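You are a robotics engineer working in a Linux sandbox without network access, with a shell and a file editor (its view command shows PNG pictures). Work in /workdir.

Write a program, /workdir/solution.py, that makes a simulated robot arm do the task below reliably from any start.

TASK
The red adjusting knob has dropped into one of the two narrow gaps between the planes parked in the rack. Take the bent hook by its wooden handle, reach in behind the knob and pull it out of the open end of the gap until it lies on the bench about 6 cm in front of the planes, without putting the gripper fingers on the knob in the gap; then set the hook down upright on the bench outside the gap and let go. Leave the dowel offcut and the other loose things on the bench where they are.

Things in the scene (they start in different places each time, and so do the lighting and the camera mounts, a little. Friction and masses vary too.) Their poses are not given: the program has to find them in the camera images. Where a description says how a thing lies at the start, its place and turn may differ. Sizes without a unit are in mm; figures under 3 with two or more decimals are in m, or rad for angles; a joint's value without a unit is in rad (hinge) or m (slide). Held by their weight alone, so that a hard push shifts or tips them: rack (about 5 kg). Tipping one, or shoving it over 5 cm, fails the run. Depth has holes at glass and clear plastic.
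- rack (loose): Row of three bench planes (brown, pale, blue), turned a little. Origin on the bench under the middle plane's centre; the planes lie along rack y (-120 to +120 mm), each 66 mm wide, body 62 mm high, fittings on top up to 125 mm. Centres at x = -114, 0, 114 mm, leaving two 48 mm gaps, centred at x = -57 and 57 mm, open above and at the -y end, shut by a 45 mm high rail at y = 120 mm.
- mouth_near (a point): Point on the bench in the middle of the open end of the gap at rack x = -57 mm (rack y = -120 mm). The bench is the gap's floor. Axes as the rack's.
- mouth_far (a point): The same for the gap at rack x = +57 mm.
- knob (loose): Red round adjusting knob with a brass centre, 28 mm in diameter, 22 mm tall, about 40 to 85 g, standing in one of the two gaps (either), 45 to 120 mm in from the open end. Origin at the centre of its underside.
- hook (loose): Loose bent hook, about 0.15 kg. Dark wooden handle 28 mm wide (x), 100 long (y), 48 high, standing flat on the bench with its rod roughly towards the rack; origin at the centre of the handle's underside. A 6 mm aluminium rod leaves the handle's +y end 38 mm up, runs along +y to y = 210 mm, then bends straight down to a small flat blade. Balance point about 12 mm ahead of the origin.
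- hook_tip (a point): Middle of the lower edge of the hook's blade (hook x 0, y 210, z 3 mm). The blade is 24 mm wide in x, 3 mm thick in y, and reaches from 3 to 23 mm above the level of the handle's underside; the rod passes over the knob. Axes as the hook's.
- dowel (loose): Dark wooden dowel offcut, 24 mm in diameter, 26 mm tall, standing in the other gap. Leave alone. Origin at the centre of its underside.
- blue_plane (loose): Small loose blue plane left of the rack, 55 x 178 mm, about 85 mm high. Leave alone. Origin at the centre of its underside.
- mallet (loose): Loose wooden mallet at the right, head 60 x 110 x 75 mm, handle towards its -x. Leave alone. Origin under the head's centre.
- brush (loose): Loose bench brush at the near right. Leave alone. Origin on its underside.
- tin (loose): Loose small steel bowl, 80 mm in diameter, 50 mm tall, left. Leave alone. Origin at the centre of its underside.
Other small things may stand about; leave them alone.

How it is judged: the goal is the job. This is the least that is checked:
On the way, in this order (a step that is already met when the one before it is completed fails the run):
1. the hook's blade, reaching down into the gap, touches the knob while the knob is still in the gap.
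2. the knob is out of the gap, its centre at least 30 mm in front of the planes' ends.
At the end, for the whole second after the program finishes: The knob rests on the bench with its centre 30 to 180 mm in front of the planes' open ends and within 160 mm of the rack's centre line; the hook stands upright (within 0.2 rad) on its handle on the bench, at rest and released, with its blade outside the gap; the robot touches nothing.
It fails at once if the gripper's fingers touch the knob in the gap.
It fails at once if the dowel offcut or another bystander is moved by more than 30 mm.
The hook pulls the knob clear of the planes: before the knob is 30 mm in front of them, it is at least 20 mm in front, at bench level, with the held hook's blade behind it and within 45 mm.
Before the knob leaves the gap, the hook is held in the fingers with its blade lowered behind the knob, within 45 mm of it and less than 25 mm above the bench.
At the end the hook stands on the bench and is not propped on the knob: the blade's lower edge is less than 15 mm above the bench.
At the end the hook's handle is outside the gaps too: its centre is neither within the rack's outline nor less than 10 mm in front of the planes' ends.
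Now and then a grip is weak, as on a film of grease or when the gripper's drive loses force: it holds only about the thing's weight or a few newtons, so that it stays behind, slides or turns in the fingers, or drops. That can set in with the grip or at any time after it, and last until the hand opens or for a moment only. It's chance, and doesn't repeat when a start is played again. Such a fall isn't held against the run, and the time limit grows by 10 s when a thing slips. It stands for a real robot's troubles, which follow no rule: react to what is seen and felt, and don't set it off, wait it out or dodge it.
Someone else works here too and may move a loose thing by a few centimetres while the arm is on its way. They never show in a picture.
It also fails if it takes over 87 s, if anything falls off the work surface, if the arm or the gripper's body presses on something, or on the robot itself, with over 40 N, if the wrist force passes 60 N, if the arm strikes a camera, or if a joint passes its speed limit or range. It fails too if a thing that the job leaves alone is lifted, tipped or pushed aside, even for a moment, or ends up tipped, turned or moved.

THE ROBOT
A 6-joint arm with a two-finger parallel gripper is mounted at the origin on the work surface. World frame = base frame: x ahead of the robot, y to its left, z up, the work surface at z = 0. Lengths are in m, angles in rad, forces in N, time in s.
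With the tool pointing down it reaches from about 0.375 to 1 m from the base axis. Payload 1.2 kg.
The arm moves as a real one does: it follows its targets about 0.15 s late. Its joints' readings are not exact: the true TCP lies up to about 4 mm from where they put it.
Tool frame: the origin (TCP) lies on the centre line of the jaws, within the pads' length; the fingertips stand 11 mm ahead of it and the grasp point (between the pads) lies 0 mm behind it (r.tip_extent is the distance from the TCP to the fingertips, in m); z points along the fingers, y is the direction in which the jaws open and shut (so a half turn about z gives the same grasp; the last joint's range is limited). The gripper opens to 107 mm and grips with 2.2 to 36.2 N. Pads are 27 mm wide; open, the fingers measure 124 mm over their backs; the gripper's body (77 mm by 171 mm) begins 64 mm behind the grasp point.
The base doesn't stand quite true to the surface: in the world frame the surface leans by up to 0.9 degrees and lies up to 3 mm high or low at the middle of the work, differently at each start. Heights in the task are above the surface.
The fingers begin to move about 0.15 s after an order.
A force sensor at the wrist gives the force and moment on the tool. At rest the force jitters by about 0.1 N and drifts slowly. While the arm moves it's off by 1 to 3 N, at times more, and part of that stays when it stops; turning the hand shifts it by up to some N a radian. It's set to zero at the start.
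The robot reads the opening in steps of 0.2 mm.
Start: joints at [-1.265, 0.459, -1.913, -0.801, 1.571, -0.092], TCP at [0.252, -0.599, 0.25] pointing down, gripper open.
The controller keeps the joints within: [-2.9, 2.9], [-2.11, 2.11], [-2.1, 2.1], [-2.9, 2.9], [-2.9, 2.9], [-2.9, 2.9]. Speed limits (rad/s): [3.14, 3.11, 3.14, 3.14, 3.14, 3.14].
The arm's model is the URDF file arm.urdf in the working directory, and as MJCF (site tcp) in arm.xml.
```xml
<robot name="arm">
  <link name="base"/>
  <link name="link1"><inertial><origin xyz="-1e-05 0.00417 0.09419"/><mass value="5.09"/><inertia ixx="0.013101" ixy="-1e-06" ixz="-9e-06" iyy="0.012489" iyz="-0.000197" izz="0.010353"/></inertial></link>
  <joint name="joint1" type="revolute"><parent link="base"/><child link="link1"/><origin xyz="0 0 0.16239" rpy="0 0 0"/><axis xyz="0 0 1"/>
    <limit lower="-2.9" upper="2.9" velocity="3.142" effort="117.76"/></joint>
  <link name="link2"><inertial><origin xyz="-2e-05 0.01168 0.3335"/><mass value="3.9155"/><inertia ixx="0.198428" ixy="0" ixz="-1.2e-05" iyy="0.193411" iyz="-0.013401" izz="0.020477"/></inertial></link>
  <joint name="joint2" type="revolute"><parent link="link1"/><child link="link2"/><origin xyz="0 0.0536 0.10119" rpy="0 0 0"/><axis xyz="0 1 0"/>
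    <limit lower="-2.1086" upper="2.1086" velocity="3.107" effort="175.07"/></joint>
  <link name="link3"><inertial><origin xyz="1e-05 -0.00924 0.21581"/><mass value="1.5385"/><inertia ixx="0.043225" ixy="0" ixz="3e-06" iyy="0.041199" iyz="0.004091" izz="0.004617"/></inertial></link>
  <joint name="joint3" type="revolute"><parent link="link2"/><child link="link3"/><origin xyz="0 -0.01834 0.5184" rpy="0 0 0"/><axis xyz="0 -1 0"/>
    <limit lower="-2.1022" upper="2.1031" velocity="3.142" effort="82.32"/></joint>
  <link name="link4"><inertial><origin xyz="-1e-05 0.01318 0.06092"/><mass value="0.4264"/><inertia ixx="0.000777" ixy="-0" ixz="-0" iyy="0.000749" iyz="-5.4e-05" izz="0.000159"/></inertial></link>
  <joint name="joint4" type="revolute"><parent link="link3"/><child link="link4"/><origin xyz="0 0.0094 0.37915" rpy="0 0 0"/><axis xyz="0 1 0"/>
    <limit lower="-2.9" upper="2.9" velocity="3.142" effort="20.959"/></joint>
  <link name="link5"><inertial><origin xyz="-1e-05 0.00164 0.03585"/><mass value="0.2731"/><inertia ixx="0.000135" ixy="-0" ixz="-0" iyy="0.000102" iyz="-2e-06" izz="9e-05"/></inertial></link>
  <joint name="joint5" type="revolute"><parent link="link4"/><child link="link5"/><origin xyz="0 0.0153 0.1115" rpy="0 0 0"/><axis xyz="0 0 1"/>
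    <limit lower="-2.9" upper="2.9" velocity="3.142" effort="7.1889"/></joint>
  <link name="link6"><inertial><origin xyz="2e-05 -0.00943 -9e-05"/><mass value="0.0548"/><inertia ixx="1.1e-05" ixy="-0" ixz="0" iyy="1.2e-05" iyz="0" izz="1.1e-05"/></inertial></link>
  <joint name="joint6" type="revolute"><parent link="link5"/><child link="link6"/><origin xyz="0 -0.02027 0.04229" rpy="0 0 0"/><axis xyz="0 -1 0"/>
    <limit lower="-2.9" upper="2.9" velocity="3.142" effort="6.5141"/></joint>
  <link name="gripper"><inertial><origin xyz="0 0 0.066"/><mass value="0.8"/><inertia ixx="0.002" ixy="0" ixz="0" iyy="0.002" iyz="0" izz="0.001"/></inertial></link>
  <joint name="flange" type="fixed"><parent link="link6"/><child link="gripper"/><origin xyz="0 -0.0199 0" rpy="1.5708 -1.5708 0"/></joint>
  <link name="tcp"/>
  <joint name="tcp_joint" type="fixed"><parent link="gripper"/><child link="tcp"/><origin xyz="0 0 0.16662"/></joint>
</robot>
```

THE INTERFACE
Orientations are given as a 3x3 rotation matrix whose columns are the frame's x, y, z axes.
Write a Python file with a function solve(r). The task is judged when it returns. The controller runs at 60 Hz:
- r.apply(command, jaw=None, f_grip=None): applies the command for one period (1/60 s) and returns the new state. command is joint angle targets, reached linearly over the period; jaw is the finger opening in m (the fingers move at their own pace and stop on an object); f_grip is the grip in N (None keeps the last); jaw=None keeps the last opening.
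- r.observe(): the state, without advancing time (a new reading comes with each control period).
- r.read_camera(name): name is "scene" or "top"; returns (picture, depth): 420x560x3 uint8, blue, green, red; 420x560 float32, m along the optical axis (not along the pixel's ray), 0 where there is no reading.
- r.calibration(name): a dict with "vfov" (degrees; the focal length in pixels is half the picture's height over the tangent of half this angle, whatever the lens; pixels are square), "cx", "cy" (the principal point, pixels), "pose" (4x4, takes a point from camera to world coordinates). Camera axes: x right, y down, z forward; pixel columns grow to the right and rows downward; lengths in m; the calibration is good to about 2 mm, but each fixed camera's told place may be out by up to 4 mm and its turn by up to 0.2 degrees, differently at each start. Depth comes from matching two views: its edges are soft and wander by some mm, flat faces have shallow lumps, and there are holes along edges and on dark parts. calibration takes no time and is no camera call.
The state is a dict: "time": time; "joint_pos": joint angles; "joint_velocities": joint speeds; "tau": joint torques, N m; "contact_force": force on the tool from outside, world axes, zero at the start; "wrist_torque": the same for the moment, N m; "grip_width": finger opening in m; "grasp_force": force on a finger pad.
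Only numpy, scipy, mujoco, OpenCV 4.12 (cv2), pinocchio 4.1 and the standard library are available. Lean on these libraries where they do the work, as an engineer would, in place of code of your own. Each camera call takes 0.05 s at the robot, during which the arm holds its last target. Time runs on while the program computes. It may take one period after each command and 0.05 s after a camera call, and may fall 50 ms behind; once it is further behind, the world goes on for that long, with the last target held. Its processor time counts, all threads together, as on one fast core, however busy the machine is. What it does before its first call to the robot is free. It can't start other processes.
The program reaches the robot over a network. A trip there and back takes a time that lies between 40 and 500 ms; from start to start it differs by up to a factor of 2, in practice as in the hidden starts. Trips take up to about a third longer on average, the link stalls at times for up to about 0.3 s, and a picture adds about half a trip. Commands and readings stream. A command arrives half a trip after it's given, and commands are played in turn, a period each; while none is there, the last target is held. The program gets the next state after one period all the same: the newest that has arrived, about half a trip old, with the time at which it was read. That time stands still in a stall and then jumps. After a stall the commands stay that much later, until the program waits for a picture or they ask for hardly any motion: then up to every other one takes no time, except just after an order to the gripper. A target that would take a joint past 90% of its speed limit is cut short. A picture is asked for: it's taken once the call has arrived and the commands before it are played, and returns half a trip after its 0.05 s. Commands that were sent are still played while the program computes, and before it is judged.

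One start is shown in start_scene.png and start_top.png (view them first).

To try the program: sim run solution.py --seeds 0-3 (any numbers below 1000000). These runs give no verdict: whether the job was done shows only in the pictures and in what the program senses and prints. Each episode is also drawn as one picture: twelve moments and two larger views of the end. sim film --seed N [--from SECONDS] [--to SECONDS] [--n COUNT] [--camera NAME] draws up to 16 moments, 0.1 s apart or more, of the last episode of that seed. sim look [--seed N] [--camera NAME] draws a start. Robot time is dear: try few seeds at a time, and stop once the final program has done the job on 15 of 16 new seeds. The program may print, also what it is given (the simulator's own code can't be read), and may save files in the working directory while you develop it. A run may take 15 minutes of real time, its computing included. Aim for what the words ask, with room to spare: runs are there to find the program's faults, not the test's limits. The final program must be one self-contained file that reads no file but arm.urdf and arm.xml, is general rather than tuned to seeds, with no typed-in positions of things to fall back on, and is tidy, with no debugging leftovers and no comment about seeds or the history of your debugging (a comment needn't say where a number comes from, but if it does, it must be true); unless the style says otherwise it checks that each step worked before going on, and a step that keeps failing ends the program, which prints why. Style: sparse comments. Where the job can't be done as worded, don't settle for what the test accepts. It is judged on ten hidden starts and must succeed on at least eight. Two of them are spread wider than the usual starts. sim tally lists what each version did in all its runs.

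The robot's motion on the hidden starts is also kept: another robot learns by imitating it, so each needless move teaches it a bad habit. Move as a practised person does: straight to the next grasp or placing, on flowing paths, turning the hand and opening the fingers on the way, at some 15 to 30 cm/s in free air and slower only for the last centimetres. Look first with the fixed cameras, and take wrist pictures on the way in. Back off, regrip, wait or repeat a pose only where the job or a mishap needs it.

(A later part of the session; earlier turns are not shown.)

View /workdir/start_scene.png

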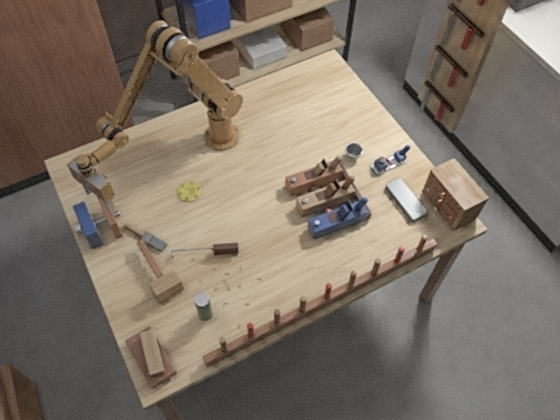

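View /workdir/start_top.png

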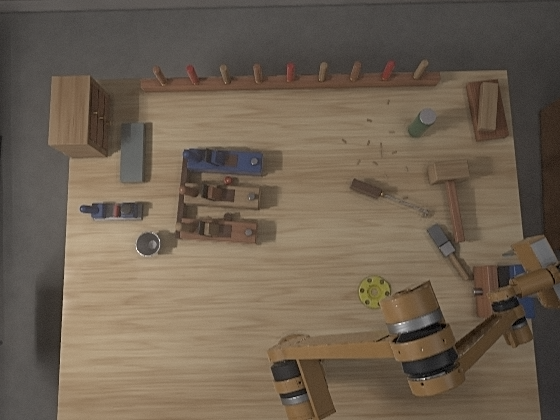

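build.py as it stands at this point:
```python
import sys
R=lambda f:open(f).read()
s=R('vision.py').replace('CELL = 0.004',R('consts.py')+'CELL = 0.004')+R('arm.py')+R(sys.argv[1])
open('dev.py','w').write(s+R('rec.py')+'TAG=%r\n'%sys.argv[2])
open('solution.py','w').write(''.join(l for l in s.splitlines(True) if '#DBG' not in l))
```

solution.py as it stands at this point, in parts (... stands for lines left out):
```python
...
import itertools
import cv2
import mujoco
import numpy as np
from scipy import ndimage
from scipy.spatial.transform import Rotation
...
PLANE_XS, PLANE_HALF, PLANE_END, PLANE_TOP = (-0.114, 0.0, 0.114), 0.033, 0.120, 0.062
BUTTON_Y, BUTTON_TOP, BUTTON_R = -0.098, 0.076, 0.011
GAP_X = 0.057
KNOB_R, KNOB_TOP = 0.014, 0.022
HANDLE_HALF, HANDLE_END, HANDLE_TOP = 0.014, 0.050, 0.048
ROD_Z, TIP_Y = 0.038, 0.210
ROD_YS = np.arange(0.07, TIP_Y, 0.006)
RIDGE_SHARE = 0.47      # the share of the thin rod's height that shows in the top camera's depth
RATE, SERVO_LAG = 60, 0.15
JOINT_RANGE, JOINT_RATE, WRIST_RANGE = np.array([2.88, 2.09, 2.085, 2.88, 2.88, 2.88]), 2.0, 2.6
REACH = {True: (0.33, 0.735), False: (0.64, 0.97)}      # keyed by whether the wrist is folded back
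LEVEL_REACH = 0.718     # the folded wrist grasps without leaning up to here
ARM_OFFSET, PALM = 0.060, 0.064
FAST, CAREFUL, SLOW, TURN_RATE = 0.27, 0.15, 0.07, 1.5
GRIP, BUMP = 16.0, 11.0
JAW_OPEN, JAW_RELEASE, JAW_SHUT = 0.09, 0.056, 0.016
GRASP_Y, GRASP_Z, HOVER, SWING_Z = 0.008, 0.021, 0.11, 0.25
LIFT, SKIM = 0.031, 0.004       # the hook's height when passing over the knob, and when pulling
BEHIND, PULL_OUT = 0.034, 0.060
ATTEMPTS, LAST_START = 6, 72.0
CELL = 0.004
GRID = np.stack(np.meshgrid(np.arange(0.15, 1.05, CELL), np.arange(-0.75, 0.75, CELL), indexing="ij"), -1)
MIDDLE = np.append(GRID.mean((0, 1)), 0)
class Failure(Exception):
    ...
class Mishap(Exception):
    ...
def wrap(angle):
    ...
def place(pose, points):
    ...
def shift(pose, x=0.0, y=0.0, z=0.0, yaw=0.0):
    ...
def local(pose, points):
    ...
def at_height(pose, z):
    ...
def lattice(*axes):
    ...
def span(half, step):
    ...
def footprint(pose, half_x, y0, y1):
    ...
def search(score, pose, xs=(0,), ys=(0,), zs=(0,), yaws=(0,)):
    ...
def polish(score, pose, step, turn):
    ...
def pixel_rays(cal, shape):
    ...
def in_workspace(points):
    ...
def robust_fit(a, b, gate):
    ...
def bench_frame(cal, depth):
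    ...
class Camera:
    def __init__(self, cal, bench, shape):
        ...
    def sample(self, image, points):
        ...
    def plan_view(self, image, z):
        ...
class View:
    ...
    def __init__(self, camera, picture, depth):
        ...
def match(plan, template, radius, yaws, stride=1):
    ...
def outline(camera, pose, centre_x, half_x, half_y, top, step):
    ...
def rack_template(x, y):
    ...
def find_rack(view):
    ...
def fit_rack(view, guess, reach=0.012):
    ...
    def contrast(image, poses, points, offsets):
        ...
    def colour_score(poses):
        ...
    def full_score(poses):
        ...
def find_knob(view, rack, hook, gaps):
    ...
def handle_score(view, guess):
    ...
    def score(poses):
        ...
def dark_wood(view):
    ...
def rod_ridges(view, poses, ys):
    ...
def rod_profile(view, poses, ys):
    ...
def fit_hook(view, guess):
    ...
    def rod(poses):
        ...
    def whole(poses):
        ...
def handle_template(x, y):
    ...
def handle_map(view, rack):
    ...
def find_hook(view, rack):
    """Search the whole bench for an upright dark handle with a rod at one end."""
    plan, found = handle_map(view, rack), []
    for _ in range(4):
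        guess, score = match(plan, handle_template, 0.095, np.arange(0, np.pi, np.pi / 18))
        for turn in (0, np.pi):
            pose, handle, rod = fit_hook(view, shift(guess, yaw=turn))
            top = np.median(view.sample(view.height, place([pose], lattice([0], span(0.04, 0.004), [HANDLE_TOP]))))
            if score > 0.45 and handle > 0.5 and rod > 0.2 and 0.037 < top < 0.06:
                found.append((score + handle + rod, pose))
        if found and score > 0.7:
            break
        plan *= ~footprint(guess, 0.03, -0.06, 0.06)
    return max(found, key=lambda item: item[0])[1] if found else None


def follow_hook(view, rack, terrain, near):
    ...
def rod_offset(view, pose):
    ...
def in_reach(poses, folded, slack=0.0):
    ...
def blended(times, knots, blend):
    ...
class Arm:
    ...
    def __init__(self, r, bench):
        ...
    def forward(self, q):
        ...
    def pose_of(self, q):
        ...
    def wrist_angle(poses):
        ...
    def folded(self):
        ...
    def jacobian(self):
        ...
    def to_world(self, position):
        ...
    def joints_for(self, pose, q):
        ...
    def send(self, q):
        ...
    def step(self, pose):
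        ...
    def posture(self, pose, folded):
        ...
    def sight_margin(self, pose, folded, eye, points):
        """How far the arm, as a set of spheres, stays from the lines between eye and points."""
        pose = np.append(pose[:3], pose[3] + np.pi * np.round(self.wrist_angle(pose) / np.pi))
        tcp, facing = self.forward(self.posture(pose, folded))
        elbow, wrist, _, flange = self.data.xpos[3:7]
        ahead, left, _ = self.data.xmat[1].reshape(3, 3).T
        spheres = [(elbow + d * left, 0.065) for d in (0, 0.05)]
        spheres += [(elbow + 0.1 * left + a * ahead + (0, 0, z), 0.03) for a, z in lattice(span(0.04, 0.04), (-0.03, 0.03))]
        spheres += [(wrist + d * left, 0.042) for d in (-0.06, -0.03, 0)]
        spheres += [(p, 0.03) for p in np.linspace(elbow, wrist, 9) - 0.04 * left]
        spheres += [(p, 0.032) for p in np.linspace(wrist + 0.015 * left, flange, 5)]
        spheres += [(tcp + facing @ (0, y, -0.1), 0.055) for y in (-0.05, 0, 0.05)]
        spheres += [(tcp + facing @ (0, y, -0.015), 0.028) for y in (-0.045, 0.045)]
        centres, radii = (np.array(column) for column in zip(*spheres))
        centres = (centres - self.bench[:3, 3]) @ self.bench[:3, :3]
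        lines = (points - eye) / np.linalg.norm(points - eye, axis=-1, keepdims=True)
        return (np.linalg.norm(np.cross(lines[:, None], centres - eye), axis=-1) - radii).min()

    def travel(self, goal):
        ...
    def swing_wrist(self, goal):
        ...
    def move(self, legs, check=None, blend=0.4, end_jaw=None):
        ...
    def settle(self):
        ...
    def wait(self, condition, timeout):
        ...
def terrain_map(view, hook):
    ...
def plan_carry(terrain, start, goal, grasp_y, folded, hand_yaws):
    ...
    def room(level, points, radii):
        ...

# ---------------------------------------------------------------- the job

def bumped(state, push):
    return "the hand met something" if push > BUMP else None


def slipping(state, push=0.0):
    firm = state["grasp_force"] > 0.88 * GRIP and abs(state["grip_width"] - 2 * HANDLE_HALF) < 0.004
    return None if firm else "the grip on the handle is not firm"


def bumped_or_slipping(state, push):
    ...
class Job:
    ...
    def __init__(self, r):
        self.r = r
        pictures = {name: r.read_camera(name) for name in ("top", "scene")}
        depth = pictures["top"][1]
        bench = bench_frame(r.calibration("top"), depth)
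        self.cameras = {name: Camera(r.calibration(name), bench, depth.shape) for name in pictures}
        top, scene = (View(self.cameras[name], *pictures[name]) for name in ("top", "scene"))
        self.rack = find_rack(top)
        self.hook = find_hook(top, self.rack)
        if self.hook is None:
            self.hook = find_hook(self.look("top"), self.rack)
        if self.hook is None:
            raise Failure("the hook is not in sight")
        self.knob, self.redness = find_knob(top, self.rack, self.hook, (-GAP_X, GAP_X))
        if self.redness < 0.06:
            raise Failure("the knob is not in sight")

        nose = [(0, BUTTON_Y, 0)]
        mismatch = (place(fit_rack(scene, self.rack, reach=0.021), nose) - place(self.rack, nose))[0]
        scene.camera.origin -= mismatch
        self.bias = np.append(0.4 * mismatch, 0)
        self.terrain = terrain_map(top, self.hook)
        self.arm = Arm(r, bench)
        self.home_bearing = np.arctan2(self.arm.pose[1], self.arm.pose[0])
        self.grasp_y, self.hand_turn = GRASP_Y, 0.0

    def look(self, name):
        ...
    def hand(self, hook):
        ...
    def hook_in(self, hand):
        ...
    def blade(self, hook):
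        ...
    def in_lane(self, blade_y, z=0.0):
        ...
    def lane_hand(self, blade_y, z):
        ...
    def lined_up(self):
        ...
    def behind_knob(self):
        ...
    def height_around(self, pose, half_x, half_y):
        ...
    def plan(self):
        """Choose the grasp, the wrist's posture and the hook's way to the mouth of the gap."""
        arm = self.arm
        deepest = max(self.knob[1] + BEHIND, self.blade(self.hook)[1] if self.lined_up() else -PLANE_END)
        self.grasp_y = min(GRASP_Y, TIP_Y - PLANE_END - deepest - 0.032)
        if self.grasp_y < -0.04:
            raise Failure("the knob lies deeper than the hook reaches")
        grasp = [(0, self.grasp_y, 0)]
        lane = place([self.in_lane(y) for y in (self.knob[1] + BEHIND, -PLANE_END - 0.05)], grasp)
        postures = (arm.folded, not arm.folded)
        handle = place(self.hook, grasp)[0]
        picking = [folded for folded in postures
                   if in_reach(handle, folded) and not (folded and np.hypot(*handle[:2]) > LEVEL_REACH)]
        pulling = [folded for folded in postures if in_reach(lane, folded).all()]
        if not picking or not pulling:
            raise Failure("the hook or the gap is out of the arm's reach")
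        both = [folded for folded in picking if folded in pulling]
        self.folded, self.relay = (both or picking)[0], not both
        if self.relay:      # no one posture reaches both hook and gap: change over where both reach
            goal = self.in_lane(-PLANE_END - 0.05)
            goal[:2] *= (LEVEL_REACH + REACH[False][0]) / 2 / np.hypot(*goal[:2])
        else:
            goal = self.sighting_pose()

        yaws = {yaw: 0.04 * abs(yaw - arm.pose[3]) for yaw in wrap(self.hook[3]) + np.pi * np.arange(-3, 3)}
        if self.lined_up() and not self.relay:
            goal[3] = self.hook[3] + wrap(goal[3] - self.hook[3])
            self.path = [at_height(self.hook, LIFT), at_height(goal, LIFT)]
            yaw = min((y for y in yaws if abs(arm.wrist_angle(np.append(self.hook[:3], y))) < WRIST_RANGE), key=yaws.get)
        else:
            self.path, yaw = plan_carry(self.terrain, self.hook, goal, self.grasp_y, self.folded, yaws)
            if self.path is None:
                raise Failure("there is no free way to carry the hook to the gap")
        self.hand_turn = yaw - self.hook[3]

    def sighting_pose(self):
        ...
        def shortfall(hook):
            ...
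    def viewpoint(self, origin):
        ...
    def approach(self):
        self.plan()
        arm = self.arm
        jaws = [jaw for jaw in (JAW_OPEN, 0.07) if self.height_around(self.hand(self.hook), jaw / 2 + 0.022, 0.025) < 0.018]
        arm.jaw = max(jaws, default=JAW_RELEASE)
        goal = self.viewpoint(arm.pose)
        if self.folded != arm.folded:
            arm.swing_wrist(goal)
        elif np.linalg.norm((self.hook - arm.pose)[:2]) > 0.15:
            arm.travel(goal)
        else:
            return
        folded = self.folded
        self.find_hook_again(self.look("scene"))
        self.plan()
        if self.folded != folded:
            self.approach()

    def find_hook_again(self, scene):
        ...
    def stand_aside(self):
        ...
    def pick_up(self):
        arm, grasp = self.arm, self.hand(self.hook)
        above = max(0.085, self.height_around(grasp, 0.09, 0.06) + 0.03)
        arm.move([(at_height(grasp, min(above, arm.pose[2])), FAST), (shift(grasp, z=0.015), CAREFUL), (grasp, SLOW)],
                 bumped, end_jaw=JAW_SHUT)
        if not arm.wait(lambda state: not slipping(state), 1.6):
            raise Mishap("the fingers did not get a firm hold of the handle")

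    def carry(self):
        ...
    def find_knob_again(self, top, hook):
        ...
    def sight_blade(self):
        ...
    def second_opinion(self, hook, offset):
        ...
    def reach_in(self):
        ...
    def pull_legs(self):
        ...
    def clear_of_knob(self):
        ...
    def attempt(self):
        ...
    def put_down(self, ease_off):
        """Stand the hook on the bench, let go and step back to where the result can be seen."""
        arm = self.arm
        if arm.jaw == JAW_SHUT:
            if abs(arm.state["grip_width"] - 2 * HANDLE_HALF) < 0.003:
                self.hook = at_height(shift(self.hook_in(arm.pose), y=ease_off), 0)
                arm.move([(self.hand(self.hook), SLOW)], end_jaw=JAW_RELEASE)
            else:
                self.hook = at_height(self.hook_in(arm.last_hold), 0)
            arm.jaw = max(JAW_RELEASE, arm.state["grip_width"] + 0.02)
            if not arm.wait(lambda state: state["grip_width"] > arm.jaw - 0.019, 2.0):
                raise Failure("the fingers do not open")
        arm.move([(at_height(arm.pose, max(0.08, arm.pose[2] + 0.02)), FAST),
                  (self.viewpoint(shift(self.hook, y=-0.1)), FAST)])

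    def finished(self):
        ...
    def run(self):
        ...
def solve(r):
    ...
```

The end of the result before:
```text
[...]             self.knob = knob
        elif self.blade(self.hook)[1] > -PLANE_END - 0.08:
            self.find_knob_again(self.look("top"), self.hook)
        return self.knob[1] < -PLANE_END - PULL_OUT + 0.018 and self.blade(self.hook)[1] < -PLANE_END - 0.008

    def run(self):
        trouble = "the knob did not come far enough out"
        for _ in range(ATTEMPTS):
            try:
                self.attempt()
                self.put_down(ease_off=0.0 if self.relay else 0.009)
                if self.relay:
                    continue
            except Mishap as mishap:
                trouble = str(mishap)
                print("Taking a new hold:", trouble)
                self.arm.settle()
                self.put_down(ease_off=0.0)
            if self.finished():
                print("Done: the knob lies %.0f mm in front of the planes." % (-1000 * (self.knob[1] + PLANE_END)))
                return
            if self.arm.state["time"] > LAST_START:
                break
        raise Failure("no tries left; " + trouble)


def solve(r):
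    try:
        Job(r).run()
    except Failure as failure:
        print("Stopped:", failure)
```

```bash
cd /workdir; python3 - <<'E'
def sub(f,*pairs):
    s=open(f).read()
    for a,b in pairs:
        assert a in s,a
        s=s.replace(a,b)
    open(f,'w').write(s)
sub('job.py',("def slipping(state, push=0.0)","def slipping(state)"),
("            yaw = min((y for y in yaws if abs(arm.wrist_angle(np.append(self.hook[:3], y))) < WRIST_RANGE), key=yaws.get)","            possible = [yaw for yaw in yaws if abs(arm.wrist_angle(np.append(handle, yaw))) < WRIST_RANGE]\n            yaw = min(possible, key=yaws.get)"),
("        arm = self.arm\n        jaws = [jaw for jaw in (JAW_OPEN, 0.07) if self.height_around(self.hand(self.hook),","        arm, grasp = self.arm, self.hand(self.hook)\n        jaws = [jaw for jaw in (JAW_OPEN, 0.07) if self.height_around(grasp,"),
('max(JAW_RELEASE, arm.state["grip_width"] + 0.02)','float(np.clip(arm.state["grip_width"] + 0.02, JAW_RELEASE, JAW_OPEN))'),
("        self.grasp_y, self.hand_turn = GRASP_Y, 0.0\n","        self.grasp_y, self.hand_turn = GRASP_Y, 0.0\n        self.folded, self.relay, self.path = self.arm.folded, False, None\n"))
sub('arm.py',("0.03) for a, z in lattice","0.03)\n                    for a, z in lattice"))
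sub('vision.py',("    plan, found = handle_map(view, rack), []\n","    plan, found = handle_map(view, rack), []\n    crest = lattice([0], span(0.04, 0.004), [HANDLE_TOP])\n"),("place([pose], lattice([0], span(0.04, 0.004), [HANDLE_TOP]))","place([pose], crest)"))
E
python3 build.py job.py e; grep -n "dbg\|DBG\|seed\|knob_score" solution.py; awk 'length>120' solution.py; sim run solution.py --seeds 2000-2003;  sim run solution.py --seeds 2004-2007
```

```text
    pose = polish(handle, search(handle, guess, span(0.006, 0.003), span(0.018, 0.003), yaws=span(0.08, 0.08)), 0.002, 0.04)
seed 2000: ran (16.14 s, 0.49 s of it while the program computed)
  peaks (forces smoothed over 0.04 s; joint_speed as a share of its limit): {'wrist_N': 4.92, 'joint_speed': 0.5}; upsets: ['hook was moved 18 mm at 3.6 s']
  printed:
    Done: the knob lies 64 mm in front of the planes.
seed 2001: ran (19.43 s, 0.48 s of it while the program computed)
  peaks (forces smoothed over 0.04 s; joint_speed as a share of its limit): {'wrist_N': 4.09, 'joint_speed': 0.54}
  printed:
    Done: the knob lies 52 mm in front of the planes.
seed 2002: ran (16.24 s, 0.48 s of it while the program computed)
  peaks (forces smoothed over 0.04 s; joint_speed as a share of its limit): {'wrist_N': 3.91, 'joint_speed': 0.49}
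  printed:
    Done: the knob lies 66 mm in front of the planes.
seed 2003: ran (16.22 s, 0.48 s of it while the program computed)
  peaks (forces smoothed over 0.04 s; joint_speed as a share of its limit): {'wrist_N': 3.86, 'joint_speed': 0.49}
  printed:
    Done: the knob lies 62 mm in front of the planes.
seed 2000 drawn, picture: /workdir/pics/film_45_2000.png
seed 2001 drawn, picture: /workdir/pics/film_45_2001.png
seed 2002 drawn, picture: /workdir/pics/film_45_2002.png
seed 2003 drawn, picture: /workdir/pics/film_45_2003.png
4 run
seed 2004: ran (24.01 s, 0.57 s of it while the program computed)
  peaks (forces smoothed over 0.04 s; joint_speed as a share of its limit): {'wrist_N': 5.21, 'joint_speed': 0.47}; upsets: ['hook was moved 35 mm at 4.2 s']
  printed:
    Taking a new hold: the grip on the handle is not firm
    Done: the knob lies 62 mm in front of the planes.
seed 2005: ran (16.54 s, 0.49 s of it while the program computed)
  peaks (forces smoothed over 0.04 s; joint_speed as a share of its limit): {'wrist_N': 3.72, 'joint_speed': 0.49}; upsets: ['hook was moved 27 mm at 4.0 s']
  printed:
    Done: the knob lies 56 mm in front of the planes.
seed 2006: ran (16.66 s, 0.47 s of it while the program computed)
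  peaks (forces smoothed over 0.04 s; joint_speed as a share of its limit): {'wrist_N': 8.73, 'joint_speed': 0.5}; upsets: ['hook was moved 24 mm at 3.9 s']
  printed:
    Done: the knob lies 60 mm in front of the planes.
seed 2007: ran (16.63 s, 0.49 s of it while the program computed)
  peaks (forces smoothed over 0.04 s; joint_speed as a share of its limit): {'wrist_N': 3.94, 'joint_speed': 0.5}; upsets: ['hook was moved 34 mm at 3.8 s']
  printed:
    Done: the knob lies 58 mm in front of the planes.
seed 2004 drawn, picture: /workdir/pics/film_49_2004.png
seed 2005 drawn, picture: /workdir/pics/film_49_2005.png
seed 2006 drawn, picture: /workdir/pics/film_49_2006.png
seed 2007 drawn, picture: /workdir/pics/film_49_2007.png
4 run
```

```bash
cd /workdir; sim run solution.py --seeds 2008-2011;  sim run solution.py --seeds 2012-2015; python3 - <<'E'
import cv2,glob,numpy as np
O=[]
for s in range(2000,2016):
    im=cv2.imread(glob.glob(f'pics/film_*_{s}.png')[0])
    a=cv2.resize(im[:225,:300],(600,450),interpolation=cv2.INTER_CUBIC)[130:350,110:450];b=im[-450:,600:][125:345,110:450]
    o=np.hstack([a,b]);cv2.putText(o,str(s),(2,215),0,.6,(0,0,255),2);O.append(cv2.resize(o,None,fx=1.4,fy=1.4,interpolation=cv2.INTER_CUBIC))
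for n,k in(('a',0),('b',8)):cv2.imwrite(f'pics/{n}.png',np.vstack([np.hstack(O[k+i:k+i+2]) for i in range(0,8,2)]))
E
```

View /workdir/pics/a.png

View /workdir/pics/b.png

```text
seed 2008: ran (16.73 s, 0.5 s of it while the program computed)
  peaks (forces smoothed over 0.04 s; joint_speed as a share of its limit): {'wrist_N': 3.93, 'joint_speed': 0.54}
  printed:
    Done: the knob lies 66 mm in front of the planes.
seed 2009: ran (16.72 s, 0.5 s of it while the program computed)
  peaks (forces smoothed over 0.04 s; joint_speed as a share of its limit): {'wrist_N': 3.65, 'joint_speed': 0.5}; upsets: ['hook was moved 31 mm at 4.0 s']
  printed:
    Done: the knob lies 60 mm in front of the planes.
seed 2010: ran (17.76 s, 0.51 s of it while the program computed)
  peaks (forces smoothed over 0.04 s; joint_speed as a share of its limit): {'wrist_N': 3.88, 'joint_speed': 0.5}
  printed:
    Done: the knob lies 56 mm in front of the planes.
seed 2011: ran (16.37 s, 0.5 s of it while the program computed)
  peaks (forces smoothed over 0.04 s; joint_speed as a share of its limit): {'wrist_N': 2.69, 'joint_speed': 0.49}; upsets: ['hook was moved 30 mm at 3.9 s']
  printed:
    Done: the knob lies 58 mm in front of the planes.
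seed 2008 drawn, picture: /workdir/pics/film_53_2008.png
seed 2009 drawn, picture: /workdir/pics/film_53_2009.png
seed 2010 drawn, picture: /workdir/pics/film_53_2010.png
seed 2011 drawn, picture: /workdir/pics/film_53_2011.png
4 run
seed 2012: ran (15.1 s, 0.48 s of it while the program computed)
  peaks (forces smoothed over 0.04 s; joint_speed as a share of its limit): {'wrist_N': 4.85, 'joint_speed': 0.46}
  printed:
    Done: the knob lies 64 mm in front of the planes.
seed 2013: ran (15.61 s, 0.49 s of it while the program computed)
  peaks (forces smoothed over 0.04 s; joint_speed as a share of its limit): {'wrist_N': 6.34, 'joint_speed': 0.27}; upsets: ['hook was moved 24 mm at 3.3 s']
  printed:
    Done: the knob lies 60 mm in front of the planes.
seed 2014: ran (17.92 s, 0.48 s of it while the program computed)
  peaks (forces smoothed over 0.04 s; joint_speed as a share of its limit): {'wrist_N': 5.0, 'joint_speed': 0.5}; upsets: ['hook was moved 28 mm at 3.9 s']
  printed:
    Done: the knob lies 58 mm in front of the planes.
seed 2015: ran (16.76 s, 0.48 s of it while the program computed)
  peaks (forces smoothed over 0.04 s; joint_speed as a share of its limit): {'wrist_N': 3.0, 'joint_speed': 0.52}; upsets: ['hook was moved 31 mm at 3.9 s']
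  printed:
    Done: the knob lies 62 mm in front of the planes.
seed 2012 drawn, picture: /workdir/pics/film_57_2012.png
seed 2013 drawn, picture: /workdir/pics/film_57_2013.png
seed 2014 drawn, picture: /workdir/pics/film_57_2014.png
seed 2015 drawn, picture: /workdir/pics/film_57_2015.png
4 run
```

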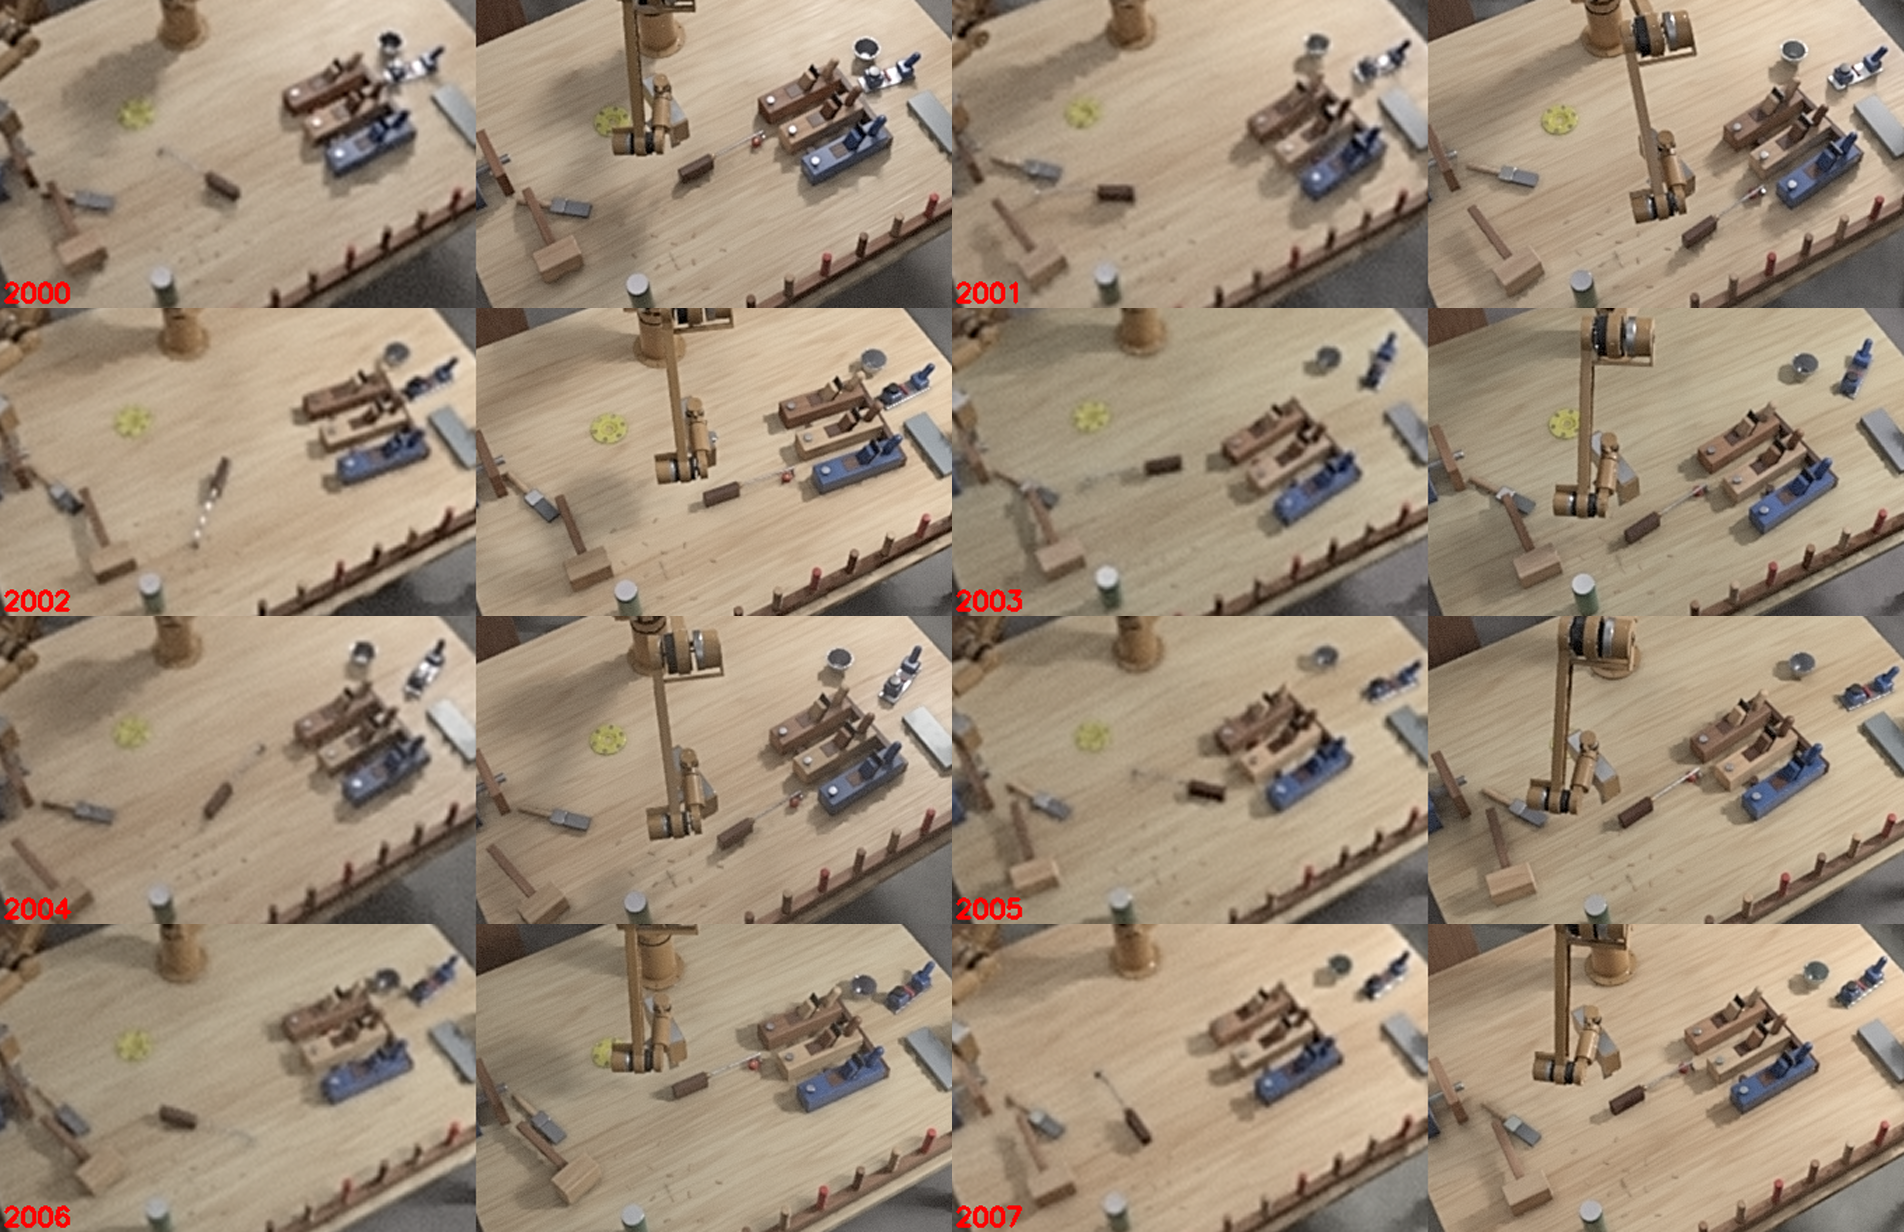

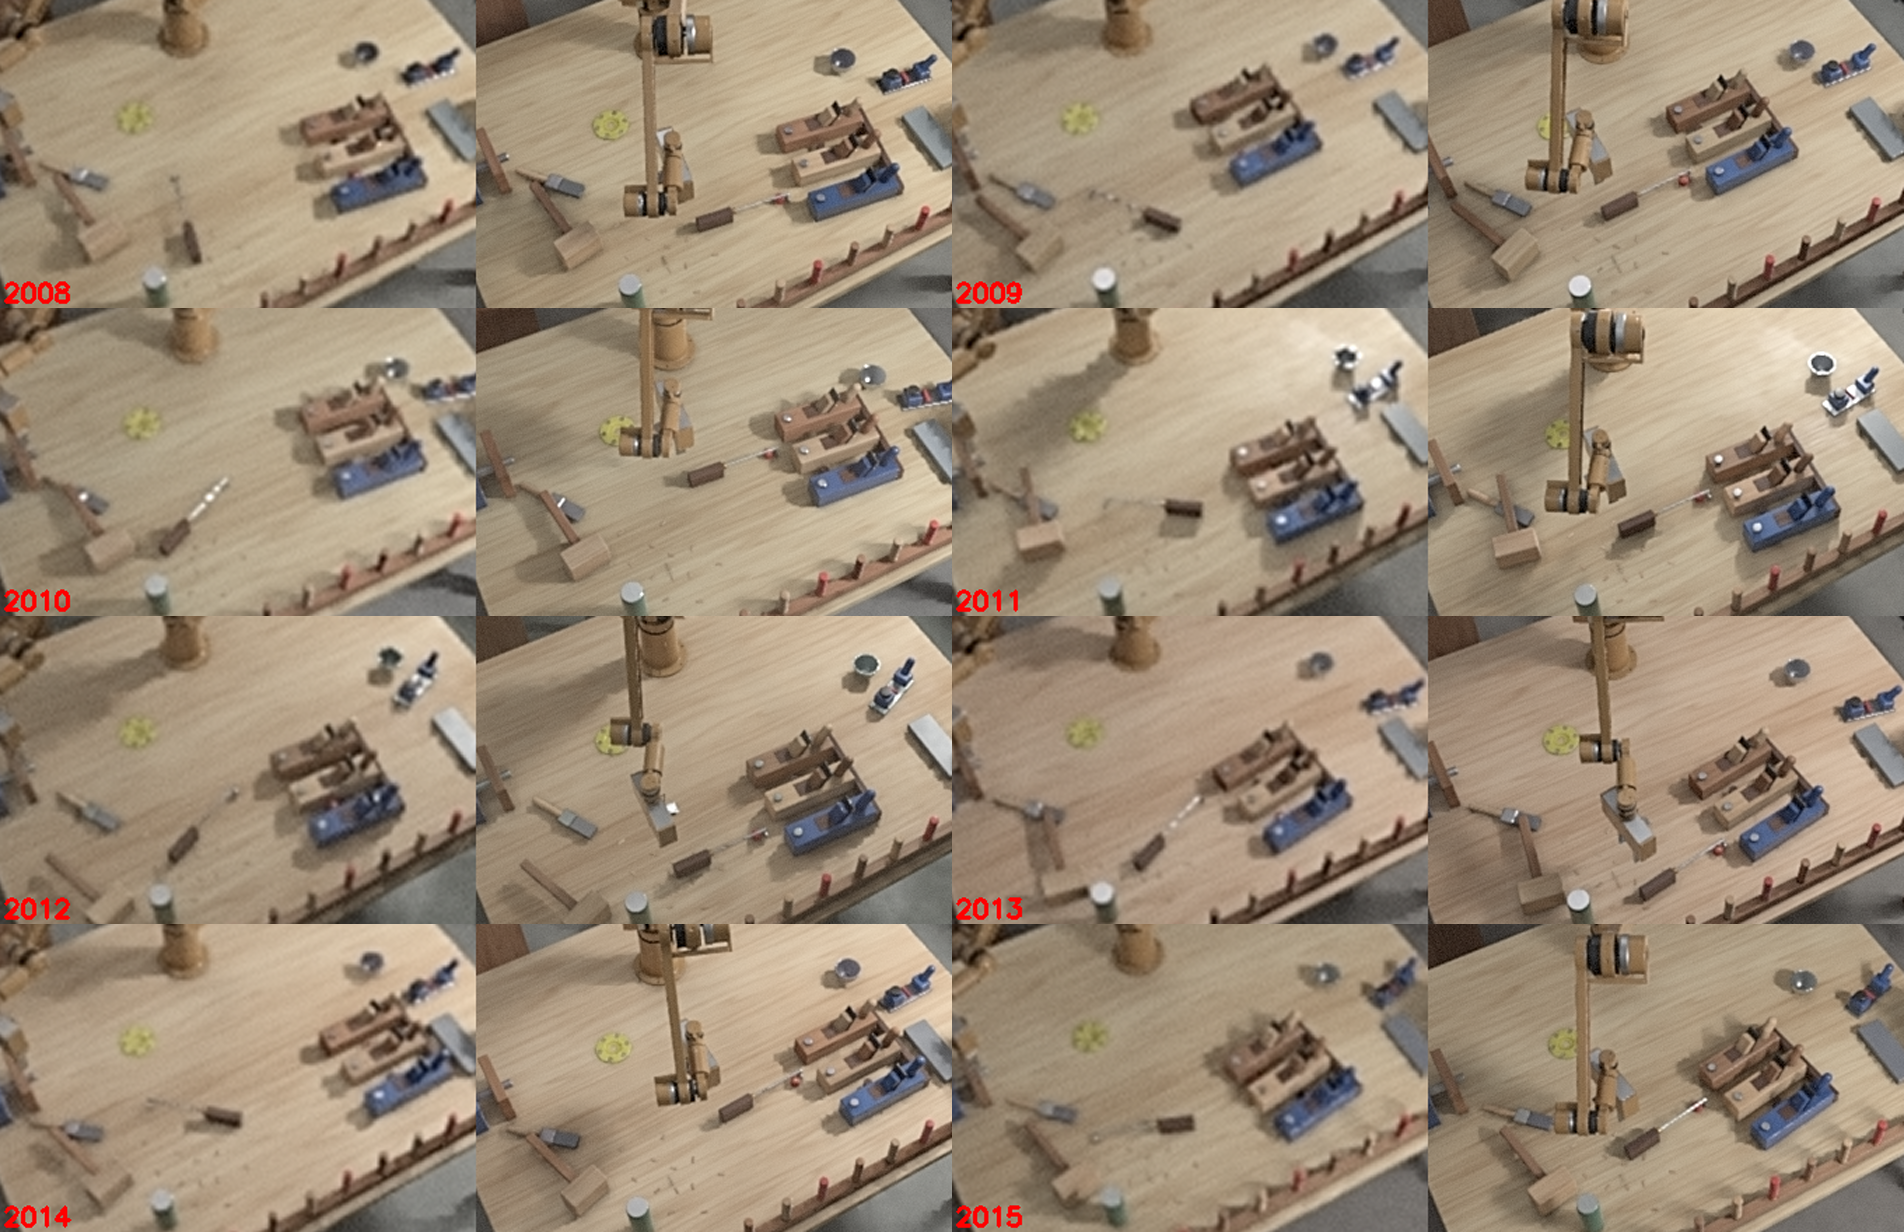

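```bash
cd /workdir; mkdir -p dev; for f in *.py; do [ $f != solution.py ] && mv $f dev/; done; mv data dev/; rm -rf __pycache__; ls; sim tally
```

```text
arm.urdf
arm.xml
dev
pics
solution.py
start_scene.png
start_top.png
version 1, cap.py: 12 runs, on seeds 0-11; peak wrist force 0 N, highest fall 0 mm, largest shift of a thing to be left alone 0 mm
version 2, dev.py: 5 runs, on seeds 0-3,8; peak wrist force 6 N, highest fall 0 mm, largest shift of a thing to be left alone 0 mm
version 3, dev.py: 4 runs, on seeds 0,2,6,8; peak wrist force 9 N, highest fall 0 mm, largest shift of a thing to be left alone 0 mm
version 4, dev.py: 4 runs, on seeds 0-3; peak wrist force 61 N, highest fall 0 mm, largest shift of a thing to be left alone 7 mm
version 5, dev.py: 5 runs, on seeds 0,5-8; peak wrist force 8 N, highest fall 0 mm, largest shift of a thing to be left alone 0 mm
version 6, dev.py: 7 runs, on seeds 100-101,103,106,113,116,121; peak wrist force 17 N, highest fall 0 mm, largest shift of a thing to be left alone 0 mm
version 7, devi.py: 1 runs, on seeds 9; peak wrist force 25 N, highest fall 0 mm, largest shift of a thing to be left alone 0 mm
version 8, devi.py: 1 runs, on seeds 10; peak wrist force 4 N, highest fall 0 mm, largest shift of a thing to be left alone 0 mm
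version 9, devi.py: 1 runs, on seeds 11; peak wrist force 5 N, highest fall 0 mm, largest shift of a thing to be left alone 0 mm
version 10, dev.py: 1 runs, on seeds 101; peak wrist force 6 N, highest fall 0 mm, largest shift of a thing to be left alone 0 mm
version 11, solution.py as it stands: 16 runs, on seeds 2000-2015; peak wrist force 9 N, highest fall 0 mm, largest shift of a thing to be left alone 0 mm
```

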